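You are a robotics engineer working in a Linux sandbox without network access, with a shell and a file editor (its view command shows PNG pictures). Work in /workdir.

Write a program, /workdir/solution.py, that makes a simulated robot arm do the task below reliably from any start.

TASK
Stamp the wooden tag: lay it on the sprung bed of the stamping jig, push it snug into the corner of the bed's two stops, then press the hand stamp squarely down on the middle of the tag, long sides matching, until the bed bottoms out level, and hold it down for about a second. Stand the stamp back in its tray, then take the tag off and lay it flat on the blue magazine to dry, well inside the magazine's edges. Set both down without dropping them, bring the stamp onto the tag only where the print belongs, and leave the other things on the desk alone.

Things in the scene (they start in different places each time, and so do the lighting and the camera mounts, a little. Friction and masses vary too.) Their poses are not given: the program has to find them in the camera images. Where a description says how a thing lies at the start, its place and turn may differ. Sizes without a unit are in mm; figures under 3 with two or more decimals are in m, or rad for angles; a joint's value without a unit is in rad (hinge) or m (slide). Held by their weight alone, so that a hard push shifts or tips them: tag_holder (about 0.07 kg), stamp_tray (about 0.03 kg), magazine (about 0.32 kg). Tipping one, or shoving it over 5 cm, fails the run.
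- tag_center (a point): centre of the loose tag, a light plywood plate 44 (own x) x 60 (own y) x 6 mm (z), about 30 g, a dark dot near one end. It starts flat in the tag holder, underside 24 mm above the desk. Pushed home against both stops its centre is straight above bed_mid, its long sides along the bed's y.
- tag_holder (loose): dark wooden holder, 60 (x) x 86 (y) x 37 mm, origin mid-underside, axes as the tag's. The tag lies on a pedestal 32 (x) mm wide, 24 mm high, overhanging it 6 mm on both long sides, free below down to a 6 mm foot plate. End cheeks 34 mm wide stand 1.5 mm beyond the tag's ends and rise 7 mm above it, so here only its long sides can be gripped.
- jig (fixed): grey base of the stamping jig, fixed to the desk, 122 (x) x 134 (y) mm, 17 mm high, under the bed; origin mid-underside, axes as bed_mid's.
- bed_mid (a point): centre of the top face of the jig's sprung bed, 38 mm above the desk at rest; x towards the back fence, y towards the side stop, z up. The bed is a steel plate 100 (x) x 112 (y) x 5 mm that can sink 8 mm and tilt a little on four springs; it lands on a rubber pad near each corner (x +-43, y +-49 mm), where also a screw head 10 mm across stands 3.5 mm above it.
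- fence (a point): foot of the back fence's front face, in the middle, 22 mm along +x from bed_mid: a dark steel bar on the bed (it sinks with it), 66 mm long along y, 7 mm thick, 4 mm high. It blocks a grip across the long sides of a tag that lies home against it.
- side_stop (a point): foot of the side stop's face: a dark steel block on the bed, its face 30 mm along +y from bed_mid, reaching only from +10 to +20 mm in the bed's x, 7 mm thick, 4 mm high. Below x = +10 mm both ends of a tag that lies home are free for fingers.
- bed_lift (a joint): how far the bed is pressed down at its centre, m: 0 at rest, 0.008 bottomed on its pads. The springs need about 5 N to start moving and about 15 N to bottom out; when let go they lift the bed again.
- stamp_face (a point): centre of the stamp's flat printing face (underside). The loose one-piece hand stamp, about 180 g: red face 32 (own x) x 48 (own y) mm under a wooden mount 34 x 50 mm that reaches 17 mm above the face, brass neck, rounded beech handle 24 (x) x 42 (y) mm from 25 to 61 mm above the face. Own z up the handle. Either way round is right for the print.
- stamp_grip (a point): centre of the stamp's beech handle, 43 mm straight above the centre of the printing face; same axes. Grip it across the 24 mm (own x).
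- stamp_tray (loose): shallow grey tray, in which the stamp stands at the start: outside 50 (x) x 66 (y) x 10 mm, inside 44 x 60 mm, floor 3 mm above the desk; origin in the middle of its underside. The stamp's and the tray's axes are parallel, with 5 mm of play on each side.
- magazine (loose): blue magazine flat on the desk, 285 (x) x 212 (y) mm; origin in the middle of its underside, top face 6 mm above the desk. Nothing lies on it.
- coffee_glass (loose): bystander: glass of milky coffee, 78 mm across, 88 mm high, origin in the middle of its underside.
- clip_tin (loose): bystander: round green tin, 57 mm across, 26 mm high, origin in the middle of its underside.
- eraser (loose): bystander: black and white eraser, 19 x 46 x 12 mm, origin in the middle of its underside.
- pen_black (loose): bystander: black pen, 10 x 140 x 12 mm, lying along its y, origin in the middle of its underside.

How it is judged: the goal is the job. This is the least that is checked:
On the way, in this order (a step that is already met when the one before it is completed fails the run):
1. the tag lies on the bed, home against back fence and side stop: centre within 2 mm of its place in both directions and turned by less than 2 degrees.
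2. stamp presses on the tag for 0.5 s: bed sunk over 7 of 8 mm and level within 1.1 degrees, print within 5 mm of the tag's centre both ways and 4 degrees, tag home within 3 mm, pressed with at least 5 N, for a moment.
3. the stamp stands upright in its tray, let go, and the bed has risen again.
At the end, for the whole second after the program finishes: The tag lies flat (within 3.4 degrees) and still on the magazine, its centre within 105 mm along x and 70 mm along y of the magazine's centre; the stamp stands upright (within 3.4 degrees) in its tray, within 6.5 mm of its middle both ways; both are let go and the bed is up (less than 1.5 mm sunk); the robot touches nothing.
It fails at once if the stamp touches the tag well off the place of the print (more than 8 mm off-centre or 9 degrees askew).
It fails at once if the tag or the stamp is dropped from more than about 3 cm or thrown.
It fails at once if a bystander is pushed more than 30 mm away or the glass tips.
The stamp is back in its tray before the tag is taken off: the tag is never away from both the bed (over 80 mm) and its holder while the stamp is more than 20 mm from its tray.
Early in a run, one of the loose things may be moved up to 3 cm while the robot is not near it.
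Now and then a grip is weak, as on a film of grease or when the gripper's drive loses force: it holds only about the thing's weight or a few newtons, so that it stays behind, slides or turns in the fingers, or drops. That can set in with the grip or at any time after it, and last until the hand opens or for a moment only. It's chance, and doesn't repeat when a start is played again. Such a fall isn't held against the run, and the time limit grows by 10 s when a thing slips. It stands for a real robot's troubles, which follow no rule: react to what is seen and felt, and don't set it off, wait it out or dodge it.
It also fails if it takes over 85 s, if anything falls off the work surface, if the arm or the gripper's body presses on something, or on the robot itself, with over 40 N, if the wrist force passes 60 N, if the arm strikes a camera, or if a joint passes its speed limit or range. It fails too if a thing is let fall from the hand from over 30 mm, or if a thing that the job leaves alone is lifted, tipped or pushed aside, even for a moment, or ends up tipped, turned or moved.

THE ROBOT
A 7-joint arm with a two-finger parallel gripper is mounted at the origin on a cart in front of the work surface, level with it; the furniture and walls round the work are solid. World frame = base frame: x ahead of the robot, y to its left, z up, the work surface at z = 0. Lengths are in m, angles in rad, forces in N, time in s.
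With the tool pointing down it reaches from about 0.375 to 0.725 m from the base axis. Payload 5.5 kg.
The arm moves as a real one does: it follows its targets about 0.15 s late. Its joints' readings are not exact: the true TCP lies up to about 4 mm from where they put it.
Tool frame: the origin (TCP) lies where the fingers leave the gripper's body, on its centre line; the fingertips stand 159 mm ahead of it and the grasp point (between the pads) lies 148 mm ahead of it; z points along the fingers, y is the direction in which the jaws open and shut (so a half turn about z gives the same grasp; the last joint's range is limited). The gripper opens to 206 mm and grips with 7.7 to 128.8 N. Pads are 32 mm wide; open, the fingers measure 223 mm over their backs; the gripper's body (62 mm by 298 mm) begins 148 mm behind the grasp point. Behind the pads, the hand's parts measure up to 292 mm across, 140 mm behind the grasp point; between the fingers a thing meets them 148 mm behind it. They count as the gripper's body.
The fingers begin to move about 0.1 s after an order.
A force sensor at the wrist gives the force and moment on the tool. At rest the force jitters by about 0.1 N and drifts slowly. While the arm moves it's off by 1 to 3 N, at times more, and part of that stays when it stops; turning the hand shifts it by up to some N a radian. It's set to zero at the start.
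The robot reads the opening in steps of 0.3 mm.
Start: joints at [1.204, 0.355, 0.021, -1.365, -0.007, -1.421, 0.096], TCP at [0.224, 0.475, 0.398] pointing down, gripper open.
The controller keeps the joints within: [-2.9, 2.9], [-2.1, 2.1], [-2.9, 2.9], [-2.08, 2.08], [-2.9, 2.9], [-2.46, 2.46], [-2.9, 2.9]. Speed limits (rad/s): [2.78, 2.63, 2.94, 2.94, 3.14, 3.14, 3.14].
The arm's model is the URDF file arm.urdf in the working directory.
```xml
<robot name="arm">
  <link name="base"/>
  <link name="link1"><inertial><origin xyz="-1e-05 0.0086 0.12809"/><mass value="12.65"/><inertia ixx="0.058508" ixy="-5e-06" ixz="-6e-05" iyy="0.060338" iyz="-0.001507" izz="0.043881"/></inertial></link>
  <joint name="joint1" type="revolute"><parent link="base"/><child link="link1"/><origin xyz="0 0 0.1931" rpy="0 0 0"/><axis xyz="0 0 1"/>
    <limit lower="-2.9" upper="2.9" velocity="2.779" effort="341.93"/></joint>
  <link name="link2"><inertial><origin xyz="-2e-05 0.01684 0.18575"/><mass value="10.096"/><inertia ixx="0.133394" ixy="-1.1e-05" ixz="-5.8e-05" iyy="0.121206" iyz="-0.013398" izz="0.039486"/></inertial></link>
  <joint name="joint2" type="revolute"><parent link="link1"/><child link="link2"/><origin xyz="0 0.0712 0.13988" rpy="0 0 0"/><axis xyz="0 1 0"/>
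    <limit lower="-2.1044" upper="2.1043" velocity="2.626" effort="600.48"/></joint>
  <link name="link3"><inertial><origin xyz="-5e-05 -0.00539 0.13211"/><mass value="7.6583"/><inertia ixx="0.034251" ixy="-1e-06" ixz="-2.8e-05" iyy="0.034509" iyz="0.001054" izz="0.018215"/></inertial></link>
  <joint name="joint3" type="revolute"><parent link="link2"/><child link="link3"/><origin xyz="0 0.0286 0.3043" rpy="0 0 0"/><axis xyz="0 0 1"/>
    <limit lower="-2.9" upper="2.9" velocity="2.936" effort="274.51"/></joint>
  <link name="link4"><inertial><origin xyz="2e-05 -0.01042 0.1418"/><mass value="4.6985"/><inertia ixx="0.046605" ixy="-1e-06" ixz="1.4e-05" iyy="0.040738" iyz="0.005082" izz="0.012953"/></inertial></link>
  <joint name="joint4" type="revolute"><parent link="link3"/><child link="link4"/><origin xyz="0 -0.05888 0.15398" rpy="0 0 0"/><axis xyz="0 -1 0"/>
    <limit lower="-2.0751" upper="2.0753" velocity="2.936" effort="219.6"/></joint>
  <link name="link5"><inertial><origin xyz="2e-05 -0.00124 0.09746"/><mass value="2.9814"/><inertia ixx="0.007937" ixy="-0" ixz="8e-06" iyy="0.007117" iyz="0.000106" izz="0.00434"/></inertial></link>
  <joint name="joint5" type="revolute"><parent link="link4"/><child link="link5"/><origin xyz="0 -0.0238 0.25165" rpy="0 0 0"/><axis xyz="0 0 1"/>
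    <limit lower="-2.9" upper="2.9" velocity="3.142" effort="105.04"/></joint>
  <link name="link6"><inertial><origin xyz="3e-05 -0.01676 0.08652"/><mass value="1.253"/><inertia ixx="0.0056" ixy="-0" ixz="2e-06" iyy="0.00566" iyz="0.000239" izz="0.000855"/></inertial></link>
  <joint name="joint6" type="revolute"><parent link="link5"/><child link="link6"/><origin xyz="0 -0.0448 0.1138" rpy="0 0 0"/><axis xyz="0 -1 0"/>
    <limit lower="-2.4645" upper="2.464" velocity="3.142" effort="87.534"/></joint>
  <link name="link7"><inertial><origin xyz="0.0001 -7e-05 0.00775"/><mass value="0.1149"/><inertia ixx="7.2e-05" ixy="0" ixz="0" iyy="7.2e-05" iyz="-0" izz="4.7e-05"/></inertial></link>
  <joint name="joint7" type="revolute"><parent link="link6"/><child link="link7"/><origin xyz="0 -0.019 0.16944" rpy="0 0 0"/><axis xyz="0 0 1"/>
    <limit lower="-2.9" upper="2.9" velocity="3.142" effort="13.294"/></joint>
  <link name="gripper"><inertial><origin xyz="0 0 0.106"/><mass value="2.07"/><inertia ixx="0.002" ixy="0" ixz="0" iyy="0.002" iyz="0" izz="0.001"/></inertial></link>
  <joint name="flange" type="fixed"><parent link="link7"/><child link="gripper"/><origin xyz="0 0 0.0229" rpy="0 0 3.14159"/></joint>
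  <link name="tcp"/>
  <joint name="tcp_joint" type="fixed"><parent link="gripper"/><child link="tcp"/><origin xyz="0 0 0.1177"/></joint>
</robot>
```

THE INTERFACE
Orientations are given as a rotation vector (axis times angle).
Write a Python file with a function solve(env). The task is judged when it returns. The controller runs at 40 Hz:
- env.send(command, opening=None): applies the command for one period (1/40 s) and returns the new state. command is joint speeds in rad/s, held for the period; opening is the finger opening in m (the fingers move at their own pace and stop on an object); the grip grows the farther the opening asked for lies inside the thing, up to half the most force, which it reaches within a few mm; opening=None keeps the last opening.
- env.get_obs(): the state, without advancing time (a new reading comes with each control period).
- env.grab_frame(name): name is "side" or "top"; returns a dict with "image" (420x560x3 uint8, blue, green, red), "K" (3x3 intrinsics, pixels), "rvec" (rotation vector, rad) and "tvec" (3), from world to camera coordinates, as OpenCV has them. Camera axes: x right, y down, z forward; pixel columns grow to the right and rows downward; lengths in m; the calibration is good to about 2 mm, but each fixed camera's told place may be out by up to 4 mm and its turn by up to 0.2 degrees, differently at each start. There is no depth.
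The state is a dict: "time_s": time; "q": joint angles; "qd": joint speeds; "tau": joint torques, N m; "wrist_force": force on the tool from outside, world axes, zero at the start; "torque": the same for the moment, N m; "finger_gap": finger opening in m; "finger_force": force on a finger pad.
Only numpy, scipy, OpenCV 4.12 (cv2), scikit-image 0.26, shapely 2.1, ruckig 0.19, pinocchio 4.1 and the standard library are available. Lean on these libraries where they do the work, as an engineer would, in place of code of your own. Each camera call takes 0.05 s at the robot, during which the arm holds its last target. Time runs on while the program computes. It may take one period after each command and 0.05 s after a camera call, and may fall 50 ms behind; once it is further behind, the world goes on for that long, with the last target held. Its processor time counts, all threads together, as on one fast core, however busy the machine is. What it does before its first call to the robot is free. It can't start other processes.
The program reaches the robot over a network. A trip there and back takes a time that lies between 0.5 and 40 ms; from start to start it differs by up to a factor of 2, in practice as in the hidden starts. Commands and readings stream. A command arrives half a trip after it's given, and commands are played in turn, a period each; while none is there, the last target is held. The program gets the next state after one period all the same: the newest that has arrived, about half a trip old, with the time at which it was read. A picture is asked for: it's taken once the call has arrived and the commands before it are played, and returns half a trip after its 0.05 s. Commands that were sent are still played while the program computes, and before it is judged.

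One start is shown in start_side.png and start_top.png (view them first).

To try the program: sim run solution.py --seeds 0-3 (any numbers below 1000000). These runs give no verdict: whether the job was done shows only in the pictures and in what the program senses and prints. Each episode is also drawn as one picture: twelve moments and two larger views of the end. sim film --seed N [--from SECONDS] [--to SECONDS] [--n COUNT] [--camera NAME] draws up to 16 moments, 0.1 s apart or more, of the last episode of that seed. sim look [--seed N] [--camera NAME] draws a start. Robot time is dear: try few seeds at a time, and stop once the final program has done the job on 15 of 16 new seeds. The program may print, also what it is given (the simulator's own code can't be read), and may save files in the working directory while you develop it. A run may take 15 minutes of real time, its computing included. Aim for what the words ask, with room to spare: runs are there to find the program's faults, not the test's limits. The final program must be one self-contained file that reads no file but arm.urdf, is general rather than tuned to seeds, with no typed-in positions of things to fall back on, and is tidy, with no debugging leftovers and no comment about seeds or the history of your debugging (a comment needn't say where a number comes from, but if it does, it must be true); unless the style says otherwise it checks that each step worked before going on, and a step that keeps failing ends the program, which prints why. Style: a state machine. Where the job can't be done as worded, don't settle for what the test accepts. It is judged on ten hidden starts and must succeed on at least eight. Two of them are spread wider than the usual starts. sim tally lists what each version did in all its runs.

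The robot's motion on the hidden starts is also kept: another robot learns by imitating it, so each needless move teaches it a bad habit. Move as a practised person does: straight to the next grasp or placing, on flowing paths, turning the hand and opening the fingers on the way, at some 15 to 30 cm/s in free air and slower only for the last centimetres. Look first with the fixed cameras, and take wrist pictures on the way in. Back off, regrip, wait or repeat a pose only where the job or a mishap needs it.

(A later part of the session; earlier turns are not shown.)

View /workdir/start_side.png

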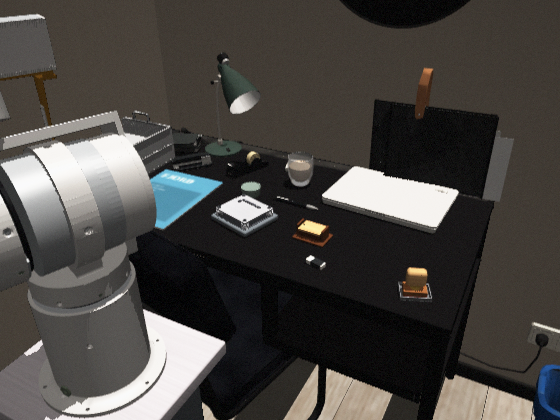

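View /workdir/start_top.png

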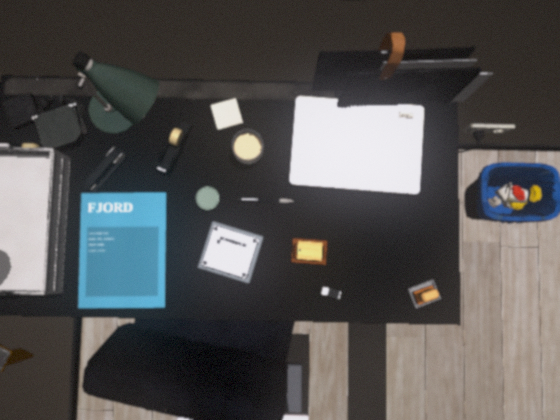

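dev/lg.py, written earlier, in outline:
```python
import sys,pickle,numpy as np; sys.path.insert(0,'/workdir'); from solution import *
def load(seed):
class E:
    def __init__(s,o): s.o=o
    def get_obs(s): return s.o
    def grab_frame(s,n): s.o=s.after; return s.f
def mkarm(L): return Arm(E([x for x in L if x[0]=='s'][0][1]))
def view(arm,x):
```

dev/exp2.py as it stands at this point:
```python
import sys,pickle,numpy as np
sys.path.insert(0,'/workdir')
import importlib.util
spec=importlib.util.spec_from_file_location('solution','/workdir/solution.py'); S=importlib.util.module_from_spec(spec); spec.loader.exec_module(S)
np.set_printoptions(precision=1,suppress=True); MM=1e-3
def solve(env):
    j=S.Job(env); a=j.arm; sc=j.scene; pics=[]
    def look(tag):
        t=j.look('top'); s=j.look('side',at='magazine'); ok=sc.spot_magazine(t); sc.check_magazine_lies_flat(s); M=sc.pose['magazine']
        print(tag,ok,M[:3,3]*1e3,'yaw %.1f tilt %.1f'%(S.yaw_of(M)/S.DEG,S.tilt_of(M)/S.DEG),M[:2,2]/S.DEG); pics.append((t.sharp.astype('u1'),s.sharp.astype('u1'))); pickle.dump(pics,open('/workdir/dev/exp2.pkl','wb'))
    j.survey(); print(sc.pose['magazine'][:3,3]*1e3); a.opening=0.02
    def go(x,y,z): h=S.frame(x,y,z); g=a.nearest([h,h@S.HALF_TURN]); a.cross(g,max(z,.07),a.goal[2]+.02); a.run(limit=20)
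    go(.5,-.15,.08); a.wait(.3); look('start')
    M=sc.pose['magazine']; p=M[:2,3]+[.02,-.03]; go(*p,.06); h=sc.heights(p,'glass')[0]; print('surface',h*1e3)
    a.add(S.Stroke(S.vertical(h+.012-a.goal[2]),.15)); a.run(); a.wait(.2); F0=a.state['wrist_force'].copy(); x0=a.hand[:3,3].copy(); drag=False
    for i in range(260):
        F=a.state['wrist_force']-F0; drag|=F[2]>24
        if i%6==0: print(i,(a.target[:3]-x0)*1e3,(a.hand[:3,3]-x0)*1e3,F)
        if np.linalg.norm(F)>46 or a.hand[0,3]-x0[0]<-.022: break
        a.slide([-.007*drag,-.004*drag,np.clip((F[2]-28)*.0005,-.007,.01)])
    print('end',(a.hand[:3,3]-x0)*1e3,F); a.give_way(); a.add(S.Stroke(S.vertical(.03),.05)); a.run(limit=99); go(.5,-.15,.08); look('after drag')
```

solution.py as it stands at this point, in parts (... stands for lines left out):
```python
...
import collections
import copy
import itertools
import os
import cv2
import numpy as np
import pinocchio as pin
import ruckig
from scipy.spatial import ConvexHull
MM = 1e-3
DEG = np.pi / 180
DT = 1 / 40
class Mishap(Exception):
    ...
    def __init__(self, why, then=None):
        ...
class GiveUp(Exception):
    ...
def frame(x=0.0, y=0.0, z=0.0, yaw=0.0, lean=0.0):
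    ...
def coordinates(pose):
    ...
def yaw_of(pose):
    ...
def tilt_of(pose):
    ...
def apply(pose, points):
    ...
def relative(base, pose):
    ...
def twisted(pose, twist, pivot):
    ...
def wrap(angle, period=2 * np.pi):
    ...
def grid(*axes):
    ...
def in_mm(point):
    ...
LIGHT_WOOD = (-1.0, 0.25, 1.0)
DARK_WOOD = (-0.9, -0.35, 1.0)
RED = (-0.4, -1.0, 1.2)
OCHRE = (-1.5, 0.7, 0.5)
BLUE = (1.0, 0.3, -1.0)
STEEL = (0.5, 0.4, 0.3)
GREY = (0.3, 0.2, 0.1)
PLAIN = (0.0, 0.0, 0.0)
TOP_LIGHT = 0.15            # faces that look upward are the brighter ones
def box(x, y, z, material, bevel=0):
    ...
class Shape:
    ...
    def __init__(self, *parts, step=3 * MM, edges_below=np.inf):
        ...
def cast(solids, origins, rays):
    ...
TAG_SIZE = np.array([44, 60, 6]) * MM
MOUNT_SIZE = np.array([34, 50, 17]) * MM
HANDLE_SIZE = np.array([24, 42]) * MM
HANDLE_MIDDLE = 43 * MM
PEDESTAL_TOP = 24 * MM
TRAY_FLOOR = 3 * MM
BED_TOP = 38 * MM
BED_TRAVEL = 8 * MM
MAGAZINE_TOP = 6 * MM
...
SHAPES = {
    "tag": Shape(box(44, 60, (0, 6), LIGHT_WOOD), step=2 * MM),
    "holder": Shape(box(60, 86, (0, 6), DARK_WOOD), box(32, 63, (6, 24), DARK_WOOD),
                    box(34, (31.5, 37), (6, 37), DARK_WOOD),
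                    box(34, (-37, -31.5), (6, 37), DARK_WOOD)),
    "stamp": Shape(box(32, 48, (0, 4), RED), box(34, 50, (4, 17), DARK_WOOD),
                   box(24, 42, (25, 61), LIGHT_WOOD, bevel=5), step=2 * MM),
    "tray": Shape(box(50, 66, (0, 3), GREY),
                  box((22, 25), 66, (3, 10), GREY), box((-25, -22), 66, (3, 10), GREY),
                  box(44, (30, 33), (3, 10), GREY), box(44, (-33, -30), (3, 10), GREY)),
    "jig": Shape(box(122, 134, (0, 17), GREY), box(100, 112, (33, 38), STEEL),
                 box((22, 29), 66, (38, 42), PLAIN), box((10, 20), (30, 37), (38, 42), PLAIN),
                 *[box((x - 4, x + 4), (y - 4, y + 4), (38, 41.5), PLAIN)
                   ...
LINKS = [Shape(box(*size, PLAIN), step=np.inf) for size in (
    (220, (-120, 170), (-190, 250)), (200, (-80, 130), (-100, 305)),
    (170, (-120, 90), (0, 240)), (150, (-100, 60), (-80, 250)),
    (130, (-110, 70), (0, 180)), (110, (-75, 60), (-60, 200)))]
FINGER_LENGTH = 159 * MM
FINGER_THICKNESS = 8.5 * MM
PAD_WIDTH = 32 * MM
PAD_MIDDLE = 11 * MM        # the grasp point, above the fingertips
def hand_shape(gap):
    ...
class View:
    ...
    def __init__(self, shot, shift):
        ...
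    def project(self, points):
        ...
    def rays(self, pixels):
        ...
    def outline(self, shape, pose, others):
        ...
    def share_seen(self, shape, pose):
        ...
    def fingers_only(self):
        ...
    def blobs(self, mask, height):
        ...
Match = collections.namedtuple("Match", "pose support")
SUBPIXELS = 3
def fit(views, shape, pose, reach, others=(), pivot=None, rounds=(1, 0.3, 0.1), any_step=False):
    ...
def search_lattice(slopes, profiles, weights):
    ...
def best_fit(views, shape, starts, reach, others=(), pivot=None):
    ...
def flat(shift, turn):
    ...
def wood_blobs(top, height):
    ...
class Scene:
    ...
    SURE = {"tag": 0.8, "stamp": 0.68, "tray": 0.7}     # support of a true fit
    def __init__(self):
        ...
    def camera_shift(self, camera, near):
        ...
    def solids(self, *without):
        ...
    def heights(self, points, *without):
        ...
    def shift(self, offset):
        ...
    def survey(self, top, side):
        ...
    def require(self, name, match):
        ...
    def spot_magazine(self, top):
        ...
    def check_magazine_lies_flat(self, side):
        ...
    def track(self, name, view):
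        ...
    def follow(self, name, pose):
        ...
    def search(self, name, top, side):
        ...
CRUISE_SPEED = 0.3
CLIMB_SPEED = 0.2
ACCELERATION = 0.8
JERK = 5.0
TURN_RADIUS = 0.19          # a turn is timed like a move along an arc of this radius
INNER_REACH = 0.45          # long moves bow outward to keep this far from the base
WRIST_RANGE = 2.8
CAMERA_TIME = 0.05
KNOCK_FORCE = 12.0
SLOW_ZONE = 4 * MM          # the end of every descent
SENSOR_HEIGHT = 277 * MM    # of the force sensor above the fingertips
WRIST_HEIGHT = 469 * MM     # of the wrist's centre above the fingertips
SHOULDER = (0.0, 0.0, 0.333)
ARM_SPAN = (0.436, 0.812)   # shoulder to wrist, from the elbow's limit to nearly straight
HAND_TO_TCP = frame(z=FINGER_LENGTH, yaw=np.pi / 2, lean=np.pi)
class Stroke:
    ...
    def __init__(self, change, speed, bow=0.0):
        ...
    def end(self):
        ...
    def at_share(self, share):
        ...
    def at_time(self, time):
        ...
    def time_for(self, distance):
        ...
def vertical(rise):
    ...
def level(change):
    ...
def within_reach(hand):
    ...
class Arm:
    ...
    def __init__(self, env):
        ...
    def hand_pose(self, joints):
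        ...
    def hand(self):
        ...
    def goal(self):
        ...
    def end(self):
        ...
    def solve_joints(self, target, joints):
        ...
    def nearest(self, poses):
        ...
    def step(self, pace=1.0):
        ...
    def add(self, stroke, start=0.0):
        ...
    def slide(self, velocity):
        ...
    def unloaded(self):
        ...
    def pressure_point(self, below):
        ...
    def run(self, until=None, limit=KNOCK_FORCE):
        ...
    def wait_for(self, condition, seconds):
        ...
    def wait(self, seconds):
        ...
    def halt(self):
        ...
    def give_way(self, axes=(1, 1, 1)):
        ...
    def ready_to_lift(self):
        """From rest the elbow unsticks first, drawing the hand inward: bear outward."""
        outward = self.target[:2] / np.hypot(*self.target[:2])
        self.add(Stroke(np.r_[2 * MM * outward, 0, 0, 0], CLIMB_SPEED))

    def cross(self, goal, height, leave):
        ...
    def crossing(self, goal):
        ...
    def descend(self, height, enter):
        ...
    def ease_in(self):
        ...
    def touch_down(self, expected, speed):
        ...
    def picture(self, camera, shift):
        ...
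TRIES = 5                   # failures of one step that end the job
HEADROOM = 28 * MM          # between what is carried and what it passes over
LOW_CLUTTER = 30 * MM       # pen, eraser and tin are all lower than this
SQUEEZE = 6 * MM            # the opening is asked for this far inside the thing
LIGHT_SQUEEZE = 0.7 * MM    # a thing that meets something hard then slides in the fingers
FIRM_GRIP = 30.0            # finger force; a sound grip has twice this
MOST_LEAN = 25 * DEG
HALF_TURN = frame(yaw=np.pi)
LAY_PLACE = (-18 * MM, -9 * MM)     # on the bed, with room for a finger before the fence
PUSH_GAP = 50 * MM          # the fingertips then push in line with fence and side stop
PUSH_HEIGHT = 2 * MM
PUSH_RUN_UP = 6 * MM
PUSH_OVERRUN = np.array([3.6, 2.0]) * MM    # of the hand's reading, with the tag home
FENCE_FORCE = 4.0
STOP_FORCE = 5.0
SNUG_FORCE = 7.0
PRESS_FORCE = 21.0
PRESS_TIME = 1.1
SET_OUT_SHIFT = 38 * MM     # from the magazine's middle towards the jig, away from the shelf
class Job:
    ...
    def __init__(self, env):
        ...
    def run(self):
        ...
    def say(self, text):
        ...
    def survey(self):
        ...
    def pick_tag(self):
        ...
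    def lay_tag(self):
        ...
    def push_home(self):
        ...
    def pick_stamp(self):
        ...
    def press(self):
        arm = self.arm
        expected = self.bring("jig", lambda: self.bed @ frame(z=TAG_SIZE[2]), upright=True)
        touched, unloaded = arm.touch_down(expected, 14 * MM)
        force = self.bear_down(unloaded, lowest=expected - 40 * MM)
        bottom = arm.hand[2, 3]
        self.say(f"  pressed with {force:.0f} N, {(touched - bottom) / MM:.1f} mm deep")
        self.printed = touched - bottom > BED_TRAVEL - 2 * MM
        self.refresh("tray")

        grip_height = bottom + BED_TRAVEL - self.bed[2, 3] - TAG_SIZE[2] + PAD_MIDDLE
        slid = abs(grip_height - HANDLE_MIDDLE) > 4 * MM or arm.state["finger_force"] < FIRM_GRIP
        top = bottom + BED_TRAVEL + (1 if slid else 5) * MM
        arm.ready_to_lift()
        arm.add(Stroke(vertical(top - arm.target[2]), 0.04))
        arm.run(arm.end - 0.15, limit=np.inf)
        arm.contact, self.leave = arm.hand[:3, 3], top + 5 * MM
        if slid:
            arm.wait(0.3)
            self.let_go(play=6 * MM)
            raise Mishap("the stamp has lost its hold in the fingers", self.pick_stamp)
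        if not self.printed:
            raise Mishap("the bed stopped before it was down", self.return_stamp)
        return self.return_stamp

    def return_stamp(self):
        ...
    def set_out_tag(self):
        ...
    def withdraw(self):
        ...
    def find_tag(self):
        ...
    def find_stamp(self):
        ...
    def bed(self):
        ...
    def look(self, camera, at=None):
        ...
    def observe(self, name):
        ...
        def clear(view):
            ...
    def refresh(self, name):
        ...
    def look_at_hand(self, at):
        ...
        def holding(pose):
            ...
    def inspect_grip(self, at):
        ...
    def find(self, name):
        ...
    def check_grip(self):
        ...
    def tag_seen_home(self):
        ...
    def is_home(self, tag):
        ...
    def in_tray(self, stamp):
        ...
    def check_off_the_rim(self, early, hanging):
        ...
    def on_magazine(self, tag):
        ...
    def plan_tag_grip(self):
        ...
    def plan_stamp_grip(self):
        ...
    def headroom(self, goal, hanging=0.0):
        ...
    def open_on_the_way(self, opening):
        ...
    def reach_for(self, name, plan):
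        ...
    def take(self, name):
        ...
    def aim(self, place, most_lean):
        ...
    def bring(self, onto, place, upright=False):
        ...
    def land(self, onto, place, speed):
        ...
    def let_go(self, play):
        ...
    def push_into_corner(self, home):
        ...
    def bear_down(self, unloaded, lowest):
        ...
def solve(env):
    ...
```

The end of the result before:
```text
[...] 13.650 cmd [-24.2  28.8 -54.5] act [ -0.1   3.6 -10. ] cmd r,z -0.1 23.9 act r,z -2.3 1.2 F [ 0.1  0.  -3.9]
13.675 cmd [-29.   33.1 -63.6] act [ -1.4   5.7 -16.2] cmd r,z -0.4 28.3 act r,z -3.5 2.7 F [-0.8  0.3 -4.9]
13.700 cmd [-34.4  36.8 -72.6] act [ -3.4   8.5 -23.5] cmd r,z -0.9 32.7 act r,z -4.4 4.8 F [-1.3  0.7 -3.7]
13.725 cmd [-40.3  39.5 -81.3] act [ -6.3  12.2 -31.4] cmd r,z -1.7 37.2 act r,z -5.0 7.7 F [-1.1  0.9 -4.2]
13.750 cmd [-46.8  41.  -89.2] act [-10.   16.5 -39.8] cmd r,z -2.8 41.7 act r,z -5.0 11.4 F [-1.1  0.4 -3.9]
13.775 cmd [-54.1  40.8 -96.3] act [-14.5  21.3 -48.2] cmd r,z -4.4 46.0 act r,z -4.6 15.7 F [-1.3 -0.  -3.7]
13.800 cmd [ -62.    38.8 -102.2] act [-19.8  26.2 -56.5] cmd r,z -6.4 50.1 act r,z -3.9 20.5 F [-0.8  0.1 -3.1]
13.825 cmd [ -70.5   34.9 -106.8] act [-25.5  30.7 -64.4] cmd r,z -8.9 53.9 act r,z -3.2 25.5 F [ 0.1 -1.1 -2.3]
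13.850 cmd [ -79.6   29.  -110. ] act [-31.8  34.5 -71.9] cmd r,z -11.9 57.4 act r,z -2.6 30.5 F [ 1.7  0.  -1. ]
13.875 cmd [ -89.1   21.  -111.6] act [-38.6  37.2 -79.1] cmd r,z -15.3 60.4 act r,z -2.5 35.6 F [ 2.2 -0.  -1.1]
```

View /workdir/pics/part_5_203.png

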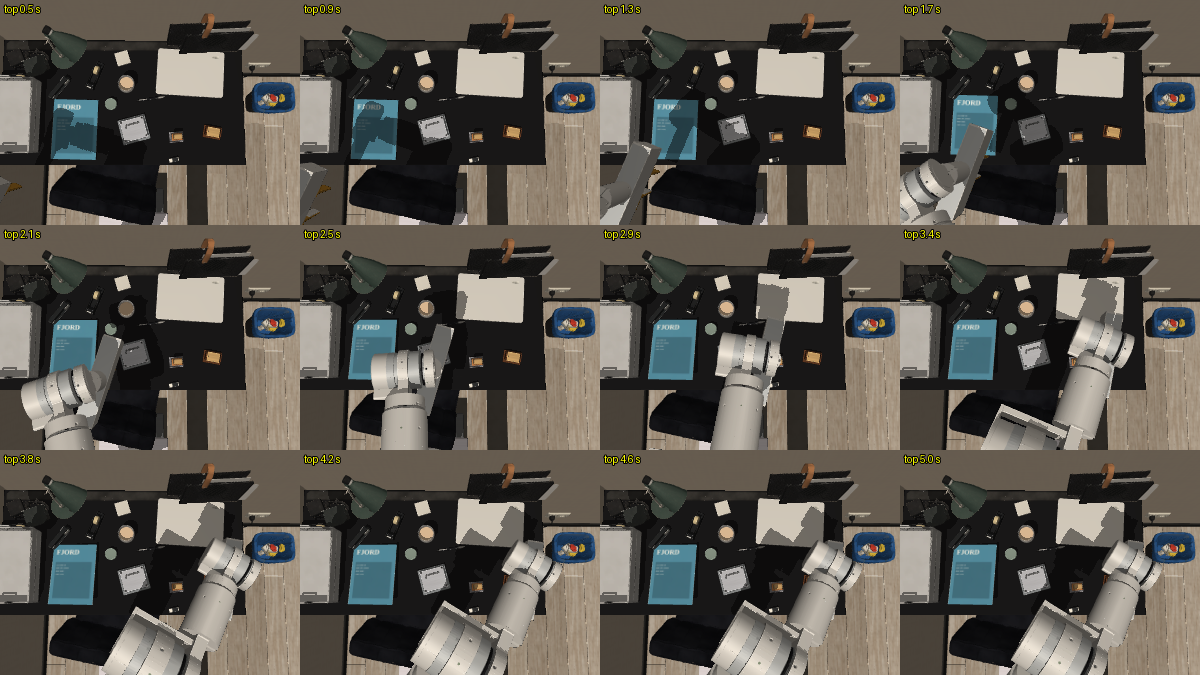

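```bash
cd /workdir && python3 - <<'EOF'
s=open('solution.py').read()
def rep(a,b):
    global s
    assert s.count(a)==1,a
    s=s.replace(a,b)
rep('''        """From rest the elbow unsticks first, drawing the hand inward: bear outward."""
        outward = self.target[:2] / np.hypot(*self.target[:2])
        self.add(Stroke(np.r_[2 * MM * outward, 0, 0, 0], CLIMB_SPEED))
''','''        """From rest the shoulder unsticks last, which draws the hand inward: start outward."""
        outward = self.target[:2] / np.hypot(*self.target[:2])
        self.add(Stroke(np.r_[2 * MM * outward, 3 * MM, 0, 0], CLIMB_SPEED))
''')
rep('''arm.add(Stroke(vertical(top - arm.target[2]), 0.04))''','''arm.add(Stroke(vertical(top - arm.goal[2]), 0.04), arm.end - 0.2)''')
open('solution.py','w').write(s)
EOF
cat dev/exp1.py dev/exp2.py; grep -n -i "wedg\|tilt" dev/all.txt | head -20
python3 - <<'EOF'
import sys; sys.path.insert(0,'/workdir/dev')
from lg import *
np.set_printoptions(precision=3,suppress=True)
for sd in (3,135):
    L=load(sd); F=[x for x in L if x[0]=='f']
    for x in (F[2],F[-1]):
        M=x[5].get('magazine')
        print(sd,x[3]['time_s'],M[:3,2],apply(M,SHAPES['magazine'].corners)[::2].round(3).tolist())
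EOF
```

```text
import numpy as np, pinocchio as pin, pickle, cv2, time
m=pin.buildModelFromUrdf('arm.urdf'); d=m.createData(); fid=m.getFrameId('tcp')
D=np.array([[0,1,0],[1,0,0],[0,0,-1.]])
def fk(q):
    pin.framesForwardKinematics(m,d,q); T=d.oMf[fid]; R=T.rotation@D.T
    return np.r_[T.translation+T.rotation[:,2]*.159,np.arctan2(R[1,0],R[0,0])]
def ik(p,q):
    R=pin.rpy.rpyToMatrix(0,0,p[3])@D
    for _ in range(3):
        J=pin.computeFrameJacobian(m,d,q,fid,pin.LOCAL_WORLD_ALIGNED); pin.framesForwardKinematics(m,d,q); T=d.oMf[fid]
        e=np.r_[p[:3]+[0,0,.159]-T.translation,pin.log3(R@T.rotation.T)]
        J[:,2]=0
        q=q+np.linalg.pinv(J)@e
    return q
def solve(env):
    S={'q':env.get_obs()['q'].copy()}; S['p']=fk(S['q']); F=open('dev/exp1.pkl','wb')
    def step(p,op=None,tag=''):
        q=ik(p,S['q']); o=env.send((q-S['q'])*40,op); S['q']=q; S['p']=p.copy(); pickle.dump(('s',(tag,p.copy(),fk(o['q']),o)),F); F.flush(); return o
    def mv(p,T,op=None,tag='mv'):
        p0=S['p'].copy(); n=int(T*40)
        for i in range(1,n+1):
            s=i/n; step(p0+(np.array(p)-p0)*(10*s**3-15*s**4+6*s**5),op,tag)
    def wait(T,op=None,tag='wait'):
        for i in range(int(T*40)): step(S['p'],op,tag)
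    def snap():
        pickle.dump(('f',(env.get_obs(),env.grab_frame('top'),env.grab_frame('side'))),F)
    mv([.52,0,.2,0],2.5,.08); mv([.516,-.417,.08,.15],2); wait(.5); snap()
    mv([.516,-.417,.023,.15],1); wait(.5); snap()
    wait(1.5,.040,'close'); snap()
    mv([.516,-.417,.09,.15],1); wait(.5);snap()
    mv([.44,.055,.08,.1],2.2); wait(.5);snap()
    mv([.44,.055,.048,.1],.8); wait(.4,tag='pre')
    f0=env.get_obs()['wrist_force'][2]
    for i in range(100):
        o=step(S['p']-[0,0,.01/40,0],tag='down')
        if o['wrist_force'][2]-f0>11: break
    for i in range(200):
        o=step(S['p']-[0,0,.002/40,0],tag='down2')
        if o['wrist_force'][2]-f0>20: break
    wait(.6,tag='hold'); mv(S['p']+[0,0,.009,0],1,tag='up'); wait(1,.07,'open'); snap()
    mv([.44,.055,.06,.1],.6); mv([.44,.055,.06,.1+np.pi/2],1.2,.09,'turn'); wait(.5); snap()
    mv([.505,-.247,.12,-.4],2,.06); mv([.505,-.247,.036,-.4],1); wait(.4); snap(); wait(1.2,.015,'close2');
    mv([.505,-.247,.11,-.4],1); wait(.4); snap(); mv([.44,.055,.11,.1],2); wait(.5); snap()
    F.close()
import sys,pickle,numpy as np
sys.path.insert(0,'/workdir')
import importlib.util
spec=importlib.util.spec_from_file_location('solution','/workdir/solution.py'); S=importlib.util.module_from_spec(spec); spec.loader.exec_module(S)
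np.set_printoptions(precision=1,suppress=True); MM=1e-3
def solve(env):
    j=S.Job(env); a=j.arm; sc=j.scene; pics=[]
    def look(tag):
        t=j.look('top'); s=j.look('side',at='magazine'); ok=sc.spot_magazine(t); sc.check_magazine_lies_flat(s); M=sc.pose['magazine']
        print(tag,ok,M[:3,3]*1e3,'yaw %.1f tilt %.1f'%(S.yaw_of(M)/S.DEG,S.tilt_of(M)/S.DEG),M[:2,2]/S.DEG); pics.append((t.sharp.astype('u1'),s.sharp.astype('u1'))); pickle.dump(pics,open('/workdir/dev/exp2.pkl','wb'))
    j.survey(); print(sc.pose['magazine'][:3,3]*1e3); a.opening=0.02
    def go(x,y,z): h=S.frame(x,y,z); g=a.nearest([h,h@S.HALF_TURN]); a.cross(g,max(z,.07),a.goal[2]+.02); a.run(limit=20)
    go(.5,-.15,.08); a.wait(.3); look('start')
    M=sc.pose['magazine']; p=M[:2,3]+[.02,-.03]; go(*p,.06); h=sc.heights(p,'glass')[0]; print('surface',h*1e3)
    a.add(S.Stroke(S.vertical(h+.012-a.goal[2]),.15)); a.run(); a.wait(.2); F0=a.state['wrist_force'].copy(); x0=a.hand[:3,3].copy(); drag=False
    for i in range(260):
        F=a.state['wrist_force']-F0; drag|=F[2]>24
        if i%6==0: print(i,(a.target[:3]-x0)*1e3,(a.hand[:3,3]-x0)*1e3,F)
        if np.linalg.norm(F)>46 or a.hand[0,3]-x0[0]<-.022: break
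        a.slide([-.007*drag,-.004*drag,np.clip((F[2]-28)*.0005,-.007,.01)])
    print('end',(a.hand[:3,3]-x0)*1e3,F); a.give_way(); a.add(S.Stroke(S.vertical(.03),.05)); a.run(limit=99); go(.5,-.15,.08); look('after drag')
3 3.95 [0. 0. 1.] [[0.398, 0.384, 0.0], [0.682, 0.406, 0.0], [0.414, 0.172, 0.0], [0.698, 0.194, 0.0]]
3 26.0833 [0. 0. 1.] [[0.423, 0.388, -0.003], [0.707, 0.403, -0.003], [0.434, 0.176, -0.003], [0.719, 0.191, -0.003]]
135 3.45 [0. 0. 1.] [[0.391, 0.413, 0.0], [0.676, 0.424, 0.0], [0.399, 0.201, 0.0], [0.684, 0.213, 0.0]]
135 30.9083 [0.105 0.043 0.994] [[0.412, 0.412, 0.027], [0.695, 0.419, -0.004], [0.418, 0.2, 0.035], [0.702, 0.208, 0.005]]
```

```bash
cd /workdir && python3 - <<'EOF'
import pickle,cv2,numpy as np
rows=[]
for f in ('dev/exp3_288.pkl','dev/exp3_312.pkl'):
    t,s=pickle.load(open(f,'rb'))[0]
    g=lambda im:np.uint8(255*(im/255.)**.45)
    a=cv2.resize(g(t[110:310,70:230]),None,fx=3.2,fy=3.2,interpolation=cv2.INTER_CUBIC)
    b=cv2.resize(g(s[150:250,110:240]),None,fx=6.4,fy=6.4,interpolation=cv2.INTER_CUBIC)
    rows.append(np.hstack([a,b]))
cv2.imwrite('dev/z.png',np.vstack(rows))
EOF
```

View /workdir/dev/z.png

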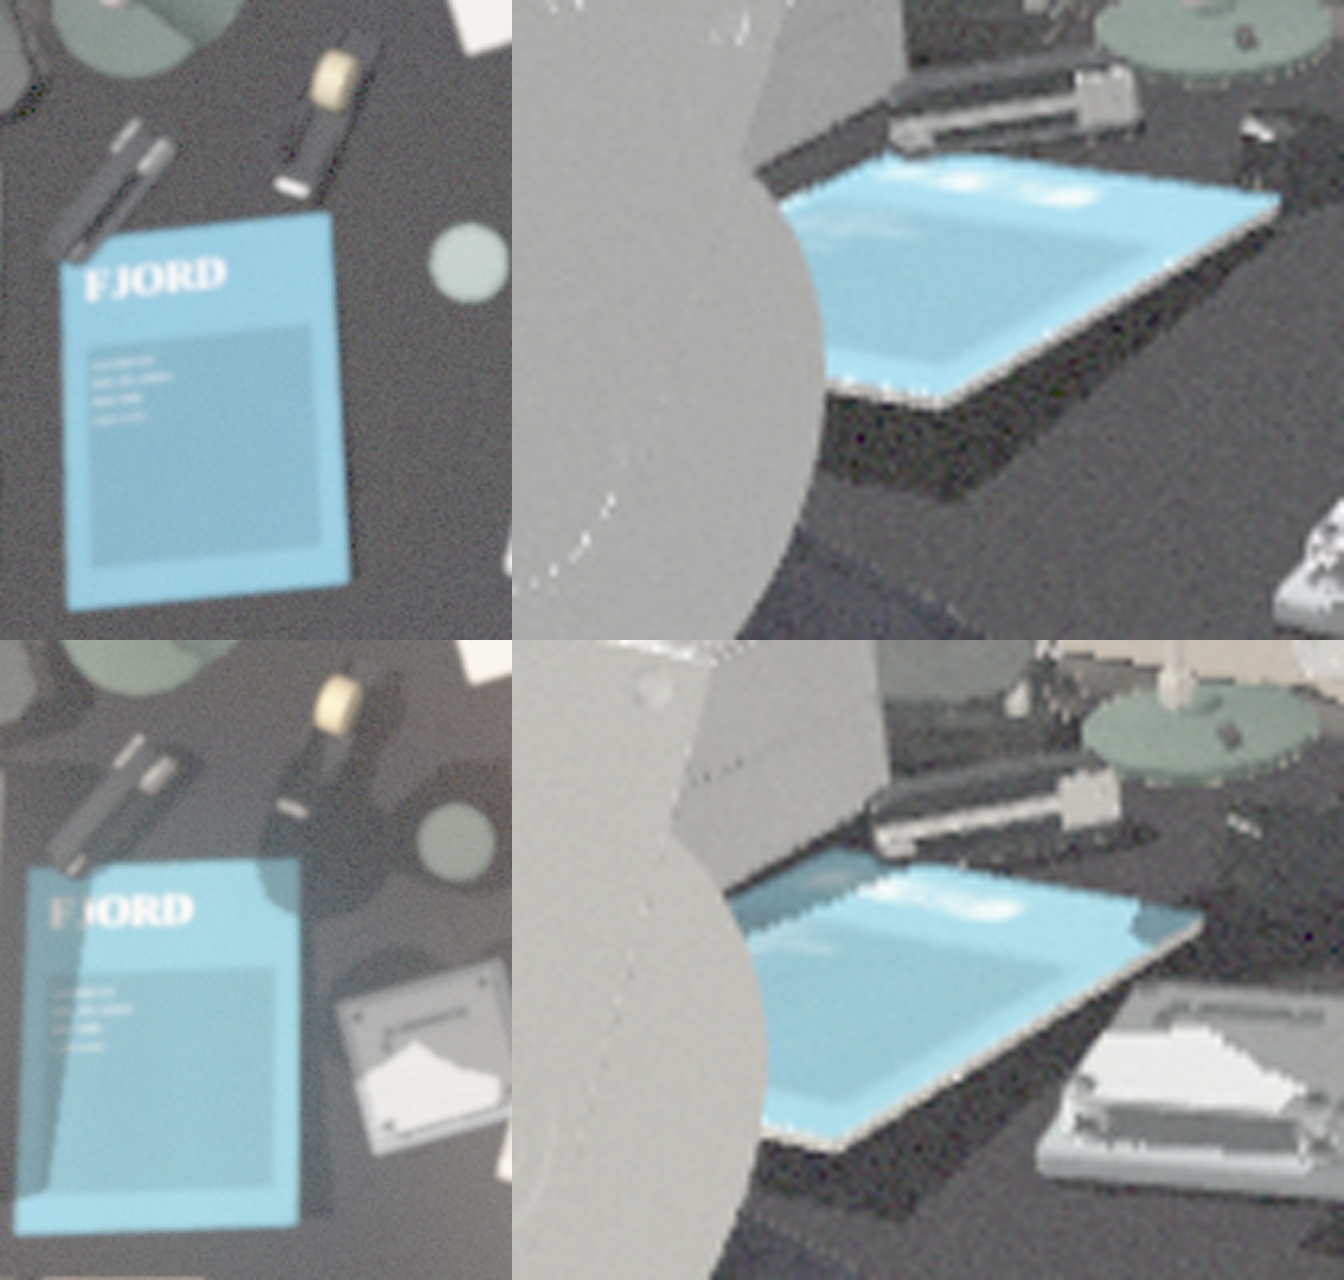

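```bash
cd /workdir && cat > dev/exp4.py <<'EOF'
import sys,pickle,numpy as np
sys.path.insert(0,'/workdir')
import importlib.util
spec=importlib.util.spec_from_file_location('solution','/workdir/solution.py'); S=importlib.util.module_from_spec(spec); spec.loader.exec_module(S)
np.set_printoptions(precision=1,suppress=True); MM=1e-3
def solve(env):
    j=S.Job(env); a=j.arm; sc=j.scene; pics=[]
    def look(tag):
        t=j.look('top'); s=j.look('side',at='magazine'); ok=sc.spot_magazine(t); sc.check_magazine_lies_flat(s); M=sc.pose['magazine']
        print(tag,ok,M[:3,3]*1e3,'yaw %.1f tilt %.1f'%(S.yaw_of(M)/S.DEG,S.tilt_of(M)/S.DEG),M[:2,2]/S.DEG); pics.append((t.sharp.astype('u1'),s.sharp.astype('u1'))); pickle.dump(pics,open('/workdir/dev/exp4.pkl','wb'))
        C=S.apply(M,S.SHAPES['magazine'].corners)[1::2]; print(C*1e3); return M,C
    j.survey(); print(sc.pose['magazine'][:3,3]*1e3); a.opening=0.004
    def go(x,y,z,yaw=0): h=S.frame(x,y,z,yaw); g=a.nearest([h,h@S.HALF_TURN]); a.cross(g,max(z,.08),a.goal[2]+.02); a.run(limit=20)
    def shove(d,most,travel,hold):
        a.wait(.2); F0=a.state['wrist_force'].copy(); x0=a.hand[:3,3].copy(); d=np.array(d,float); held=0
        for i in range(600):
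            F=a.state['wrist_force']-F0; f=np.linalg.norm(F)
            if i%8==0: print(i,(a.target[:3]-x0)*1e3,(a.hand[:3,3]-x0)*1e3,F)
            if f>55 or (a.hand[:3,3]-x0)@d>travel or held>hold: break
            held+=(f>most-6)/40
            a.slide(d*np.interp(f,(3,25,most-6,most+3),(.010,.003,0.0005,-.002)))
        print('end',(a.hand[:3,3]-x0)*1e3,F); a.give_way()
    go(.5,-.15,.08); a.wait(.3); M,C=look('start')
    c=C[np.argmin(C[:,0]+C[:,1])]
    p=c[:2]+[.03,.025]; go(*p,.08); h=sc.heights(p,'glass')[0]; print('surface',h*1e3)
    a.add(S.Stroke(S.vertical(h+.012-a.goal[2]),.15)); a.run(); shove([0,0,-1],46,h+.012-.009,2)
    a.add(S.Stroke(S.vertical(.02),.03)); a.run(limit=99); go(.5,-.15,.08); M,C=look('after press')
    if S.tilt_of(M)<.03: return
    c=C[np.argmin(C[:,0]+C[:,1])]
    p=c[:2]+[.025,-.03]; go(*p,.08,0)
    a.add(S.Stroke(S.vertical(max(c[2]-.018,.004)-a.goal[2]),.1)); a.run(); shove([0,1,0],46,.06,2)
    a.add(S.Stroke(np.array([0,-.01,0,0,0]),.03)); a.run(limit=99); go(.5,-.15,.08); look('after push')
EOF
sim run dev/exp4.py --seeds 203
```

```text
seed 203: stopped at 23.09 s: the program stopped with an error, or used up its computing time (23.09 s, 0.18 s of it while the program computed)
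  peaks (forces smoothed over 0.04 s; joint_speed as a share of its limit): {'wrist_N': 41.66, 'joint_speed': 0.27}
  printed:
    Traceback (most recent call last):
      File "/workdir/dev/exp4.py", line 31, in solve
        a.add(S.Stroke(S.vertical(max(c[2]-.018,.004)-a.goal[2]),.1)); a.run(); shove([0,1,0],46,.06,2)
                                                                       ~~~~~^^
      File "/workdir/solution.py", line 743, in run
        raise Mishap("the hand ran into something")
    solution.Mishap: the hand ran into something
    [539.4 287.6   0. ]
    start True [563.4 298.6  24.5] yaw 87.1 tilt 11.0 [5.9 9.2]
    [[700.3 185.7  34.6]
     [417.2 204.7  61.4]
     [710.9 394.5  -0.6]
     [427.8 413.5  26.2]]
    surface 54.171538325989864
    0 [0.6 0.6 0.3] [0. 0. 0.] [0. 0. 0.]
    8 [ 0.6  0.6 -1.7] [ 1.2  0.8 -0. ] [ 0.2 -0.1  0.2]
    16 [ 0.6  0.6 -3.7] [ 1.9  1.3 -1. ] [ 0.3 -0.2  0.3]
    24 [ 0.6  0.6 -5.7] [ 1.1  0.8 -3.9] [ 0.2 -0.3  0.2]
    32 [ 0.6  0.6 -7.7] [ 1.2  0.9 -5.9] [ 0.2 -0.2  0.1]
    40 [ 0.6  0.6 -9.7] [ 1.1  0.9 -8. ] [ 0.1 -0.1  0.2]
    48 [  0.6   0.6 -11.7] [  0.9   0.8 -10. ] [-0.8 -1.2  2.6]
    56 [  0.6   0.6 -13.6] [  0.7   0.7 -12. ] [-2.1 -2.1  4.3]
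    64 [  0.6   0.6 -15.4] [  0.5   0.6 -13.9] [-3.1 -3.1  6. ]
    72 [  0.6   0.6 -17.1] [  0.3   0.6 -15.6] [-4.1 -3.8  7.8]
    80 [  0.6   0.6 -18.6] [  0.1   0.4 -17.3] [-4.4 -4.3  9. ]
    88 [  0.6   0.6 -20. ] [ -0.1   0.3 -18.8] [-4.9 -5.2 10.6]
    96 [  0.6   0.6 -21.4] [ -0.3   0.2 -20.2] [-5.6 -5.5 12.4]
    104 [  0.6   0.6 -22.6] [ -0.4   0.  -21.4] [-6.5 -5.6 13.9]
    112 [  0.6   0.6 -23.7] [ -0.5  -0.1 -22.6] [-7.4 -6.1 14.8]
    120 [  0.6   0.6 -24.7] [ -0.6  -0.2 -23.7] [-7.7 -6.5 16.1]
    128 [  0.6   0.6 -25.7] [ -0.7  -0.3 -24.7] [-8.  -6.9 16.9]
    136 [  0.6   0.6 -26.6] [ -0.7  -0.4 -25.6] [-8.5 -7.1 18.4]
    144 [  0.6   0.6 -27.4] [ -0.8  -0.4 -26.5] [-8.9 -7.6 19.4]
    152 [  0.6   0.6 -28.1] [ -0.9  -0.5 -27.2] [-8.9 -8.1 20.1]
    160 [  0.6   0.6 -28.8] [ -1.   -0.6 -27.9] [-9.5 -8.2 21.1]
    168 [  0.6   0.6 -29.4] [ -1.   -0.6 -28.6] [-9.6 -8.7 21.8]
    176 [  0.6   0.6 -29.9] [ -1.1  -0.6 -29.1] [-10.1  -8.9  22.9]
    184 [  0.6   0.6 -30.5] [ -1.1  -0.7 -29.7] [-10.3  -9.   23.4]
    192 [  0.6   0.6 -31. ] [ -1.1  -0.8 -30.2] [-10.4  -9.2  24.3]
    200 [  0.6   0.6 -31.5] [ -1.2  -0.8 -30.7] [-10.8  -9.3  25.2]
    208 [  0.6   0.6 -31.9] [ -1.2  -0.8 -31.1] [-10.9  -9.6  26. ]
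    216 [  0.6   0.6 -32.4] [ -1.3  -0.8 -31.6] [-11.2  -9.7  26.5]
    224 [  0.6   0.6 -32.8] [ -1.3  -0.9 -32. ] [-11.3  -9.8  27.4]
    232 [  0.6   0.6 -33.2] [ -1.3  -1.  -32.4] [-11.5 -10.   27.9]
    240 [  0.6   0.6 -33.5] [ -1.3  -0.9 -32.7] [-11.6 -10.   28.6]
    248 [  0.6   0.6 -33.9] [ -1.3  -1.  -33. ] [-11.7 -10.3  29.2]
    256 [  0.6   0.6 -34.2] [ -1.4  -1.  -33.4] [-11.9 -10.3  29.9]
    264 [  0.6   0.6 -34.5] [ -1.4  -1.  -33.7] [-11.9 -10.5  30.4]
    272 [  0.6   0.6 -34.8] [ -1.4  -1.1 -34. ] [-12.3 -10.7  31.1]
    280 [  0.6   0.6 -35. ] [ -1.4  -1.1 -34.2] [-12.3 -10.9  31.5]
    288 [  0.6   0.6 -35.3] [ -1.5  -1.1 -34.5] [-12.4 -11.   32. ]
    296 [  0.6   0.6 -35.5] [ -1.5  -1.1 -34.7] [-12.4 -11.1  32.5]
    304 [  0.6   0.6 -35.7] [ -1.5  -1.1 -34.9] [-12.6 -11.2  32.8]
    312 [  0.6   0.6 -35.9] [ -1.5  -1.2 -35.1] [-12.7 -11.1  33.2]
    320 [  0.6   0.6 -36.1] [ -1.5  -1.2 -35.3] [-12.7 -11.4  33.5]
    328 [  0.6   0.6 -36.3] [ -1.5  -1.2 -35.5] [-13.  -11.3  33.8]
    336 [  0.6   0.6 -36.4] [ -1.5  -1.2 -35.6] [-13.1 -11.4  34.2]
    344 [  0.6   0.6 -36.6] [ -1.6  -1.2 -35.8] [-13.  -11.5  34.5]
    352 [  0.6   0.6 -36.7] [ -1.5  -1.2 -35.9] [-13.2 -11.6  34.7]
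    360 [  0.6   0.6 -36.8] [ -1.6  -1.3 -36. ] [-13.2 -11.7  35. ]
    368 [  0.6   0.6 -37. ] [ -1.5  -1.2 -36.1] [-13.3 -11.8  35.3]
    376 [  0.6   0.6 -37.1] [ -1.6  -1.3 -36.3] [-13.4 -11.8  35.5]
    384 [  0.6   0.6 -37.2] [ -1.6  -1.3 -36.4] [-13.3 -11.8  35.8]
    392 [  0.6   0.6 -37.3] [ -1.6  -1.3 -36.5] [-13.5 -11.8  36. ]
    400 [  0.6   0.6 -37.4] [ -1.6  -1.3 -36.6] [-13.4 -11.9  36.2]
    408 [  0.6   0.6 -37.4] [ -1.6  -1.3 -36.6] [-13.4 -11.9  36.4]
    416 [  0.6   0.6 -37.5] [ -1.6  -1.3 -36.7] [-13.5 -12.   36.6]
    424 [  0.6   0.6 -37.6] [ -1.6  -1.3 -36.8] [-13.5 -12.   36.6]
    432 [  0.6   0.6 -37.6] [ -1.6  -1.3 -36.8] [-13.6 -12.   36.8]
    440 [  0.6   0.6 -37.7] [ -1.6  -1.3 -36.9] [-13.5 -12.   36.8]
    448 [  0.6   0.6 -37.7] [ -1.7  -1.3 -36.9] [-13.6 -12.   37. ]
    456 [  0.6   0.6 -37.7] [ -1.6  -1.3 -36.9] [-13.6 -12.   36.9]
    464 [  0.6   0.6 -37.8] [ -1.6  -1.3 -37. ] [-13.6 -11.9  37. ]
    end [ -1.6  -1.3 -37. ] [-13.5 -12.   37.2]
    after press True [564.5 297.6  25.5] yaw 88.1 tilt 11.2 [6.5 9. ]
    [[703.2 186.8  33.3]
     [420.2 201.2  63.6]
     [710.1 395.9  -0.9]
     [427.1 410.3  29.4]]
seed 203 drawn, picture: /workdir/pics/film_99_203.png
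1 run
```

View /workdir/pics/film_99_203.png

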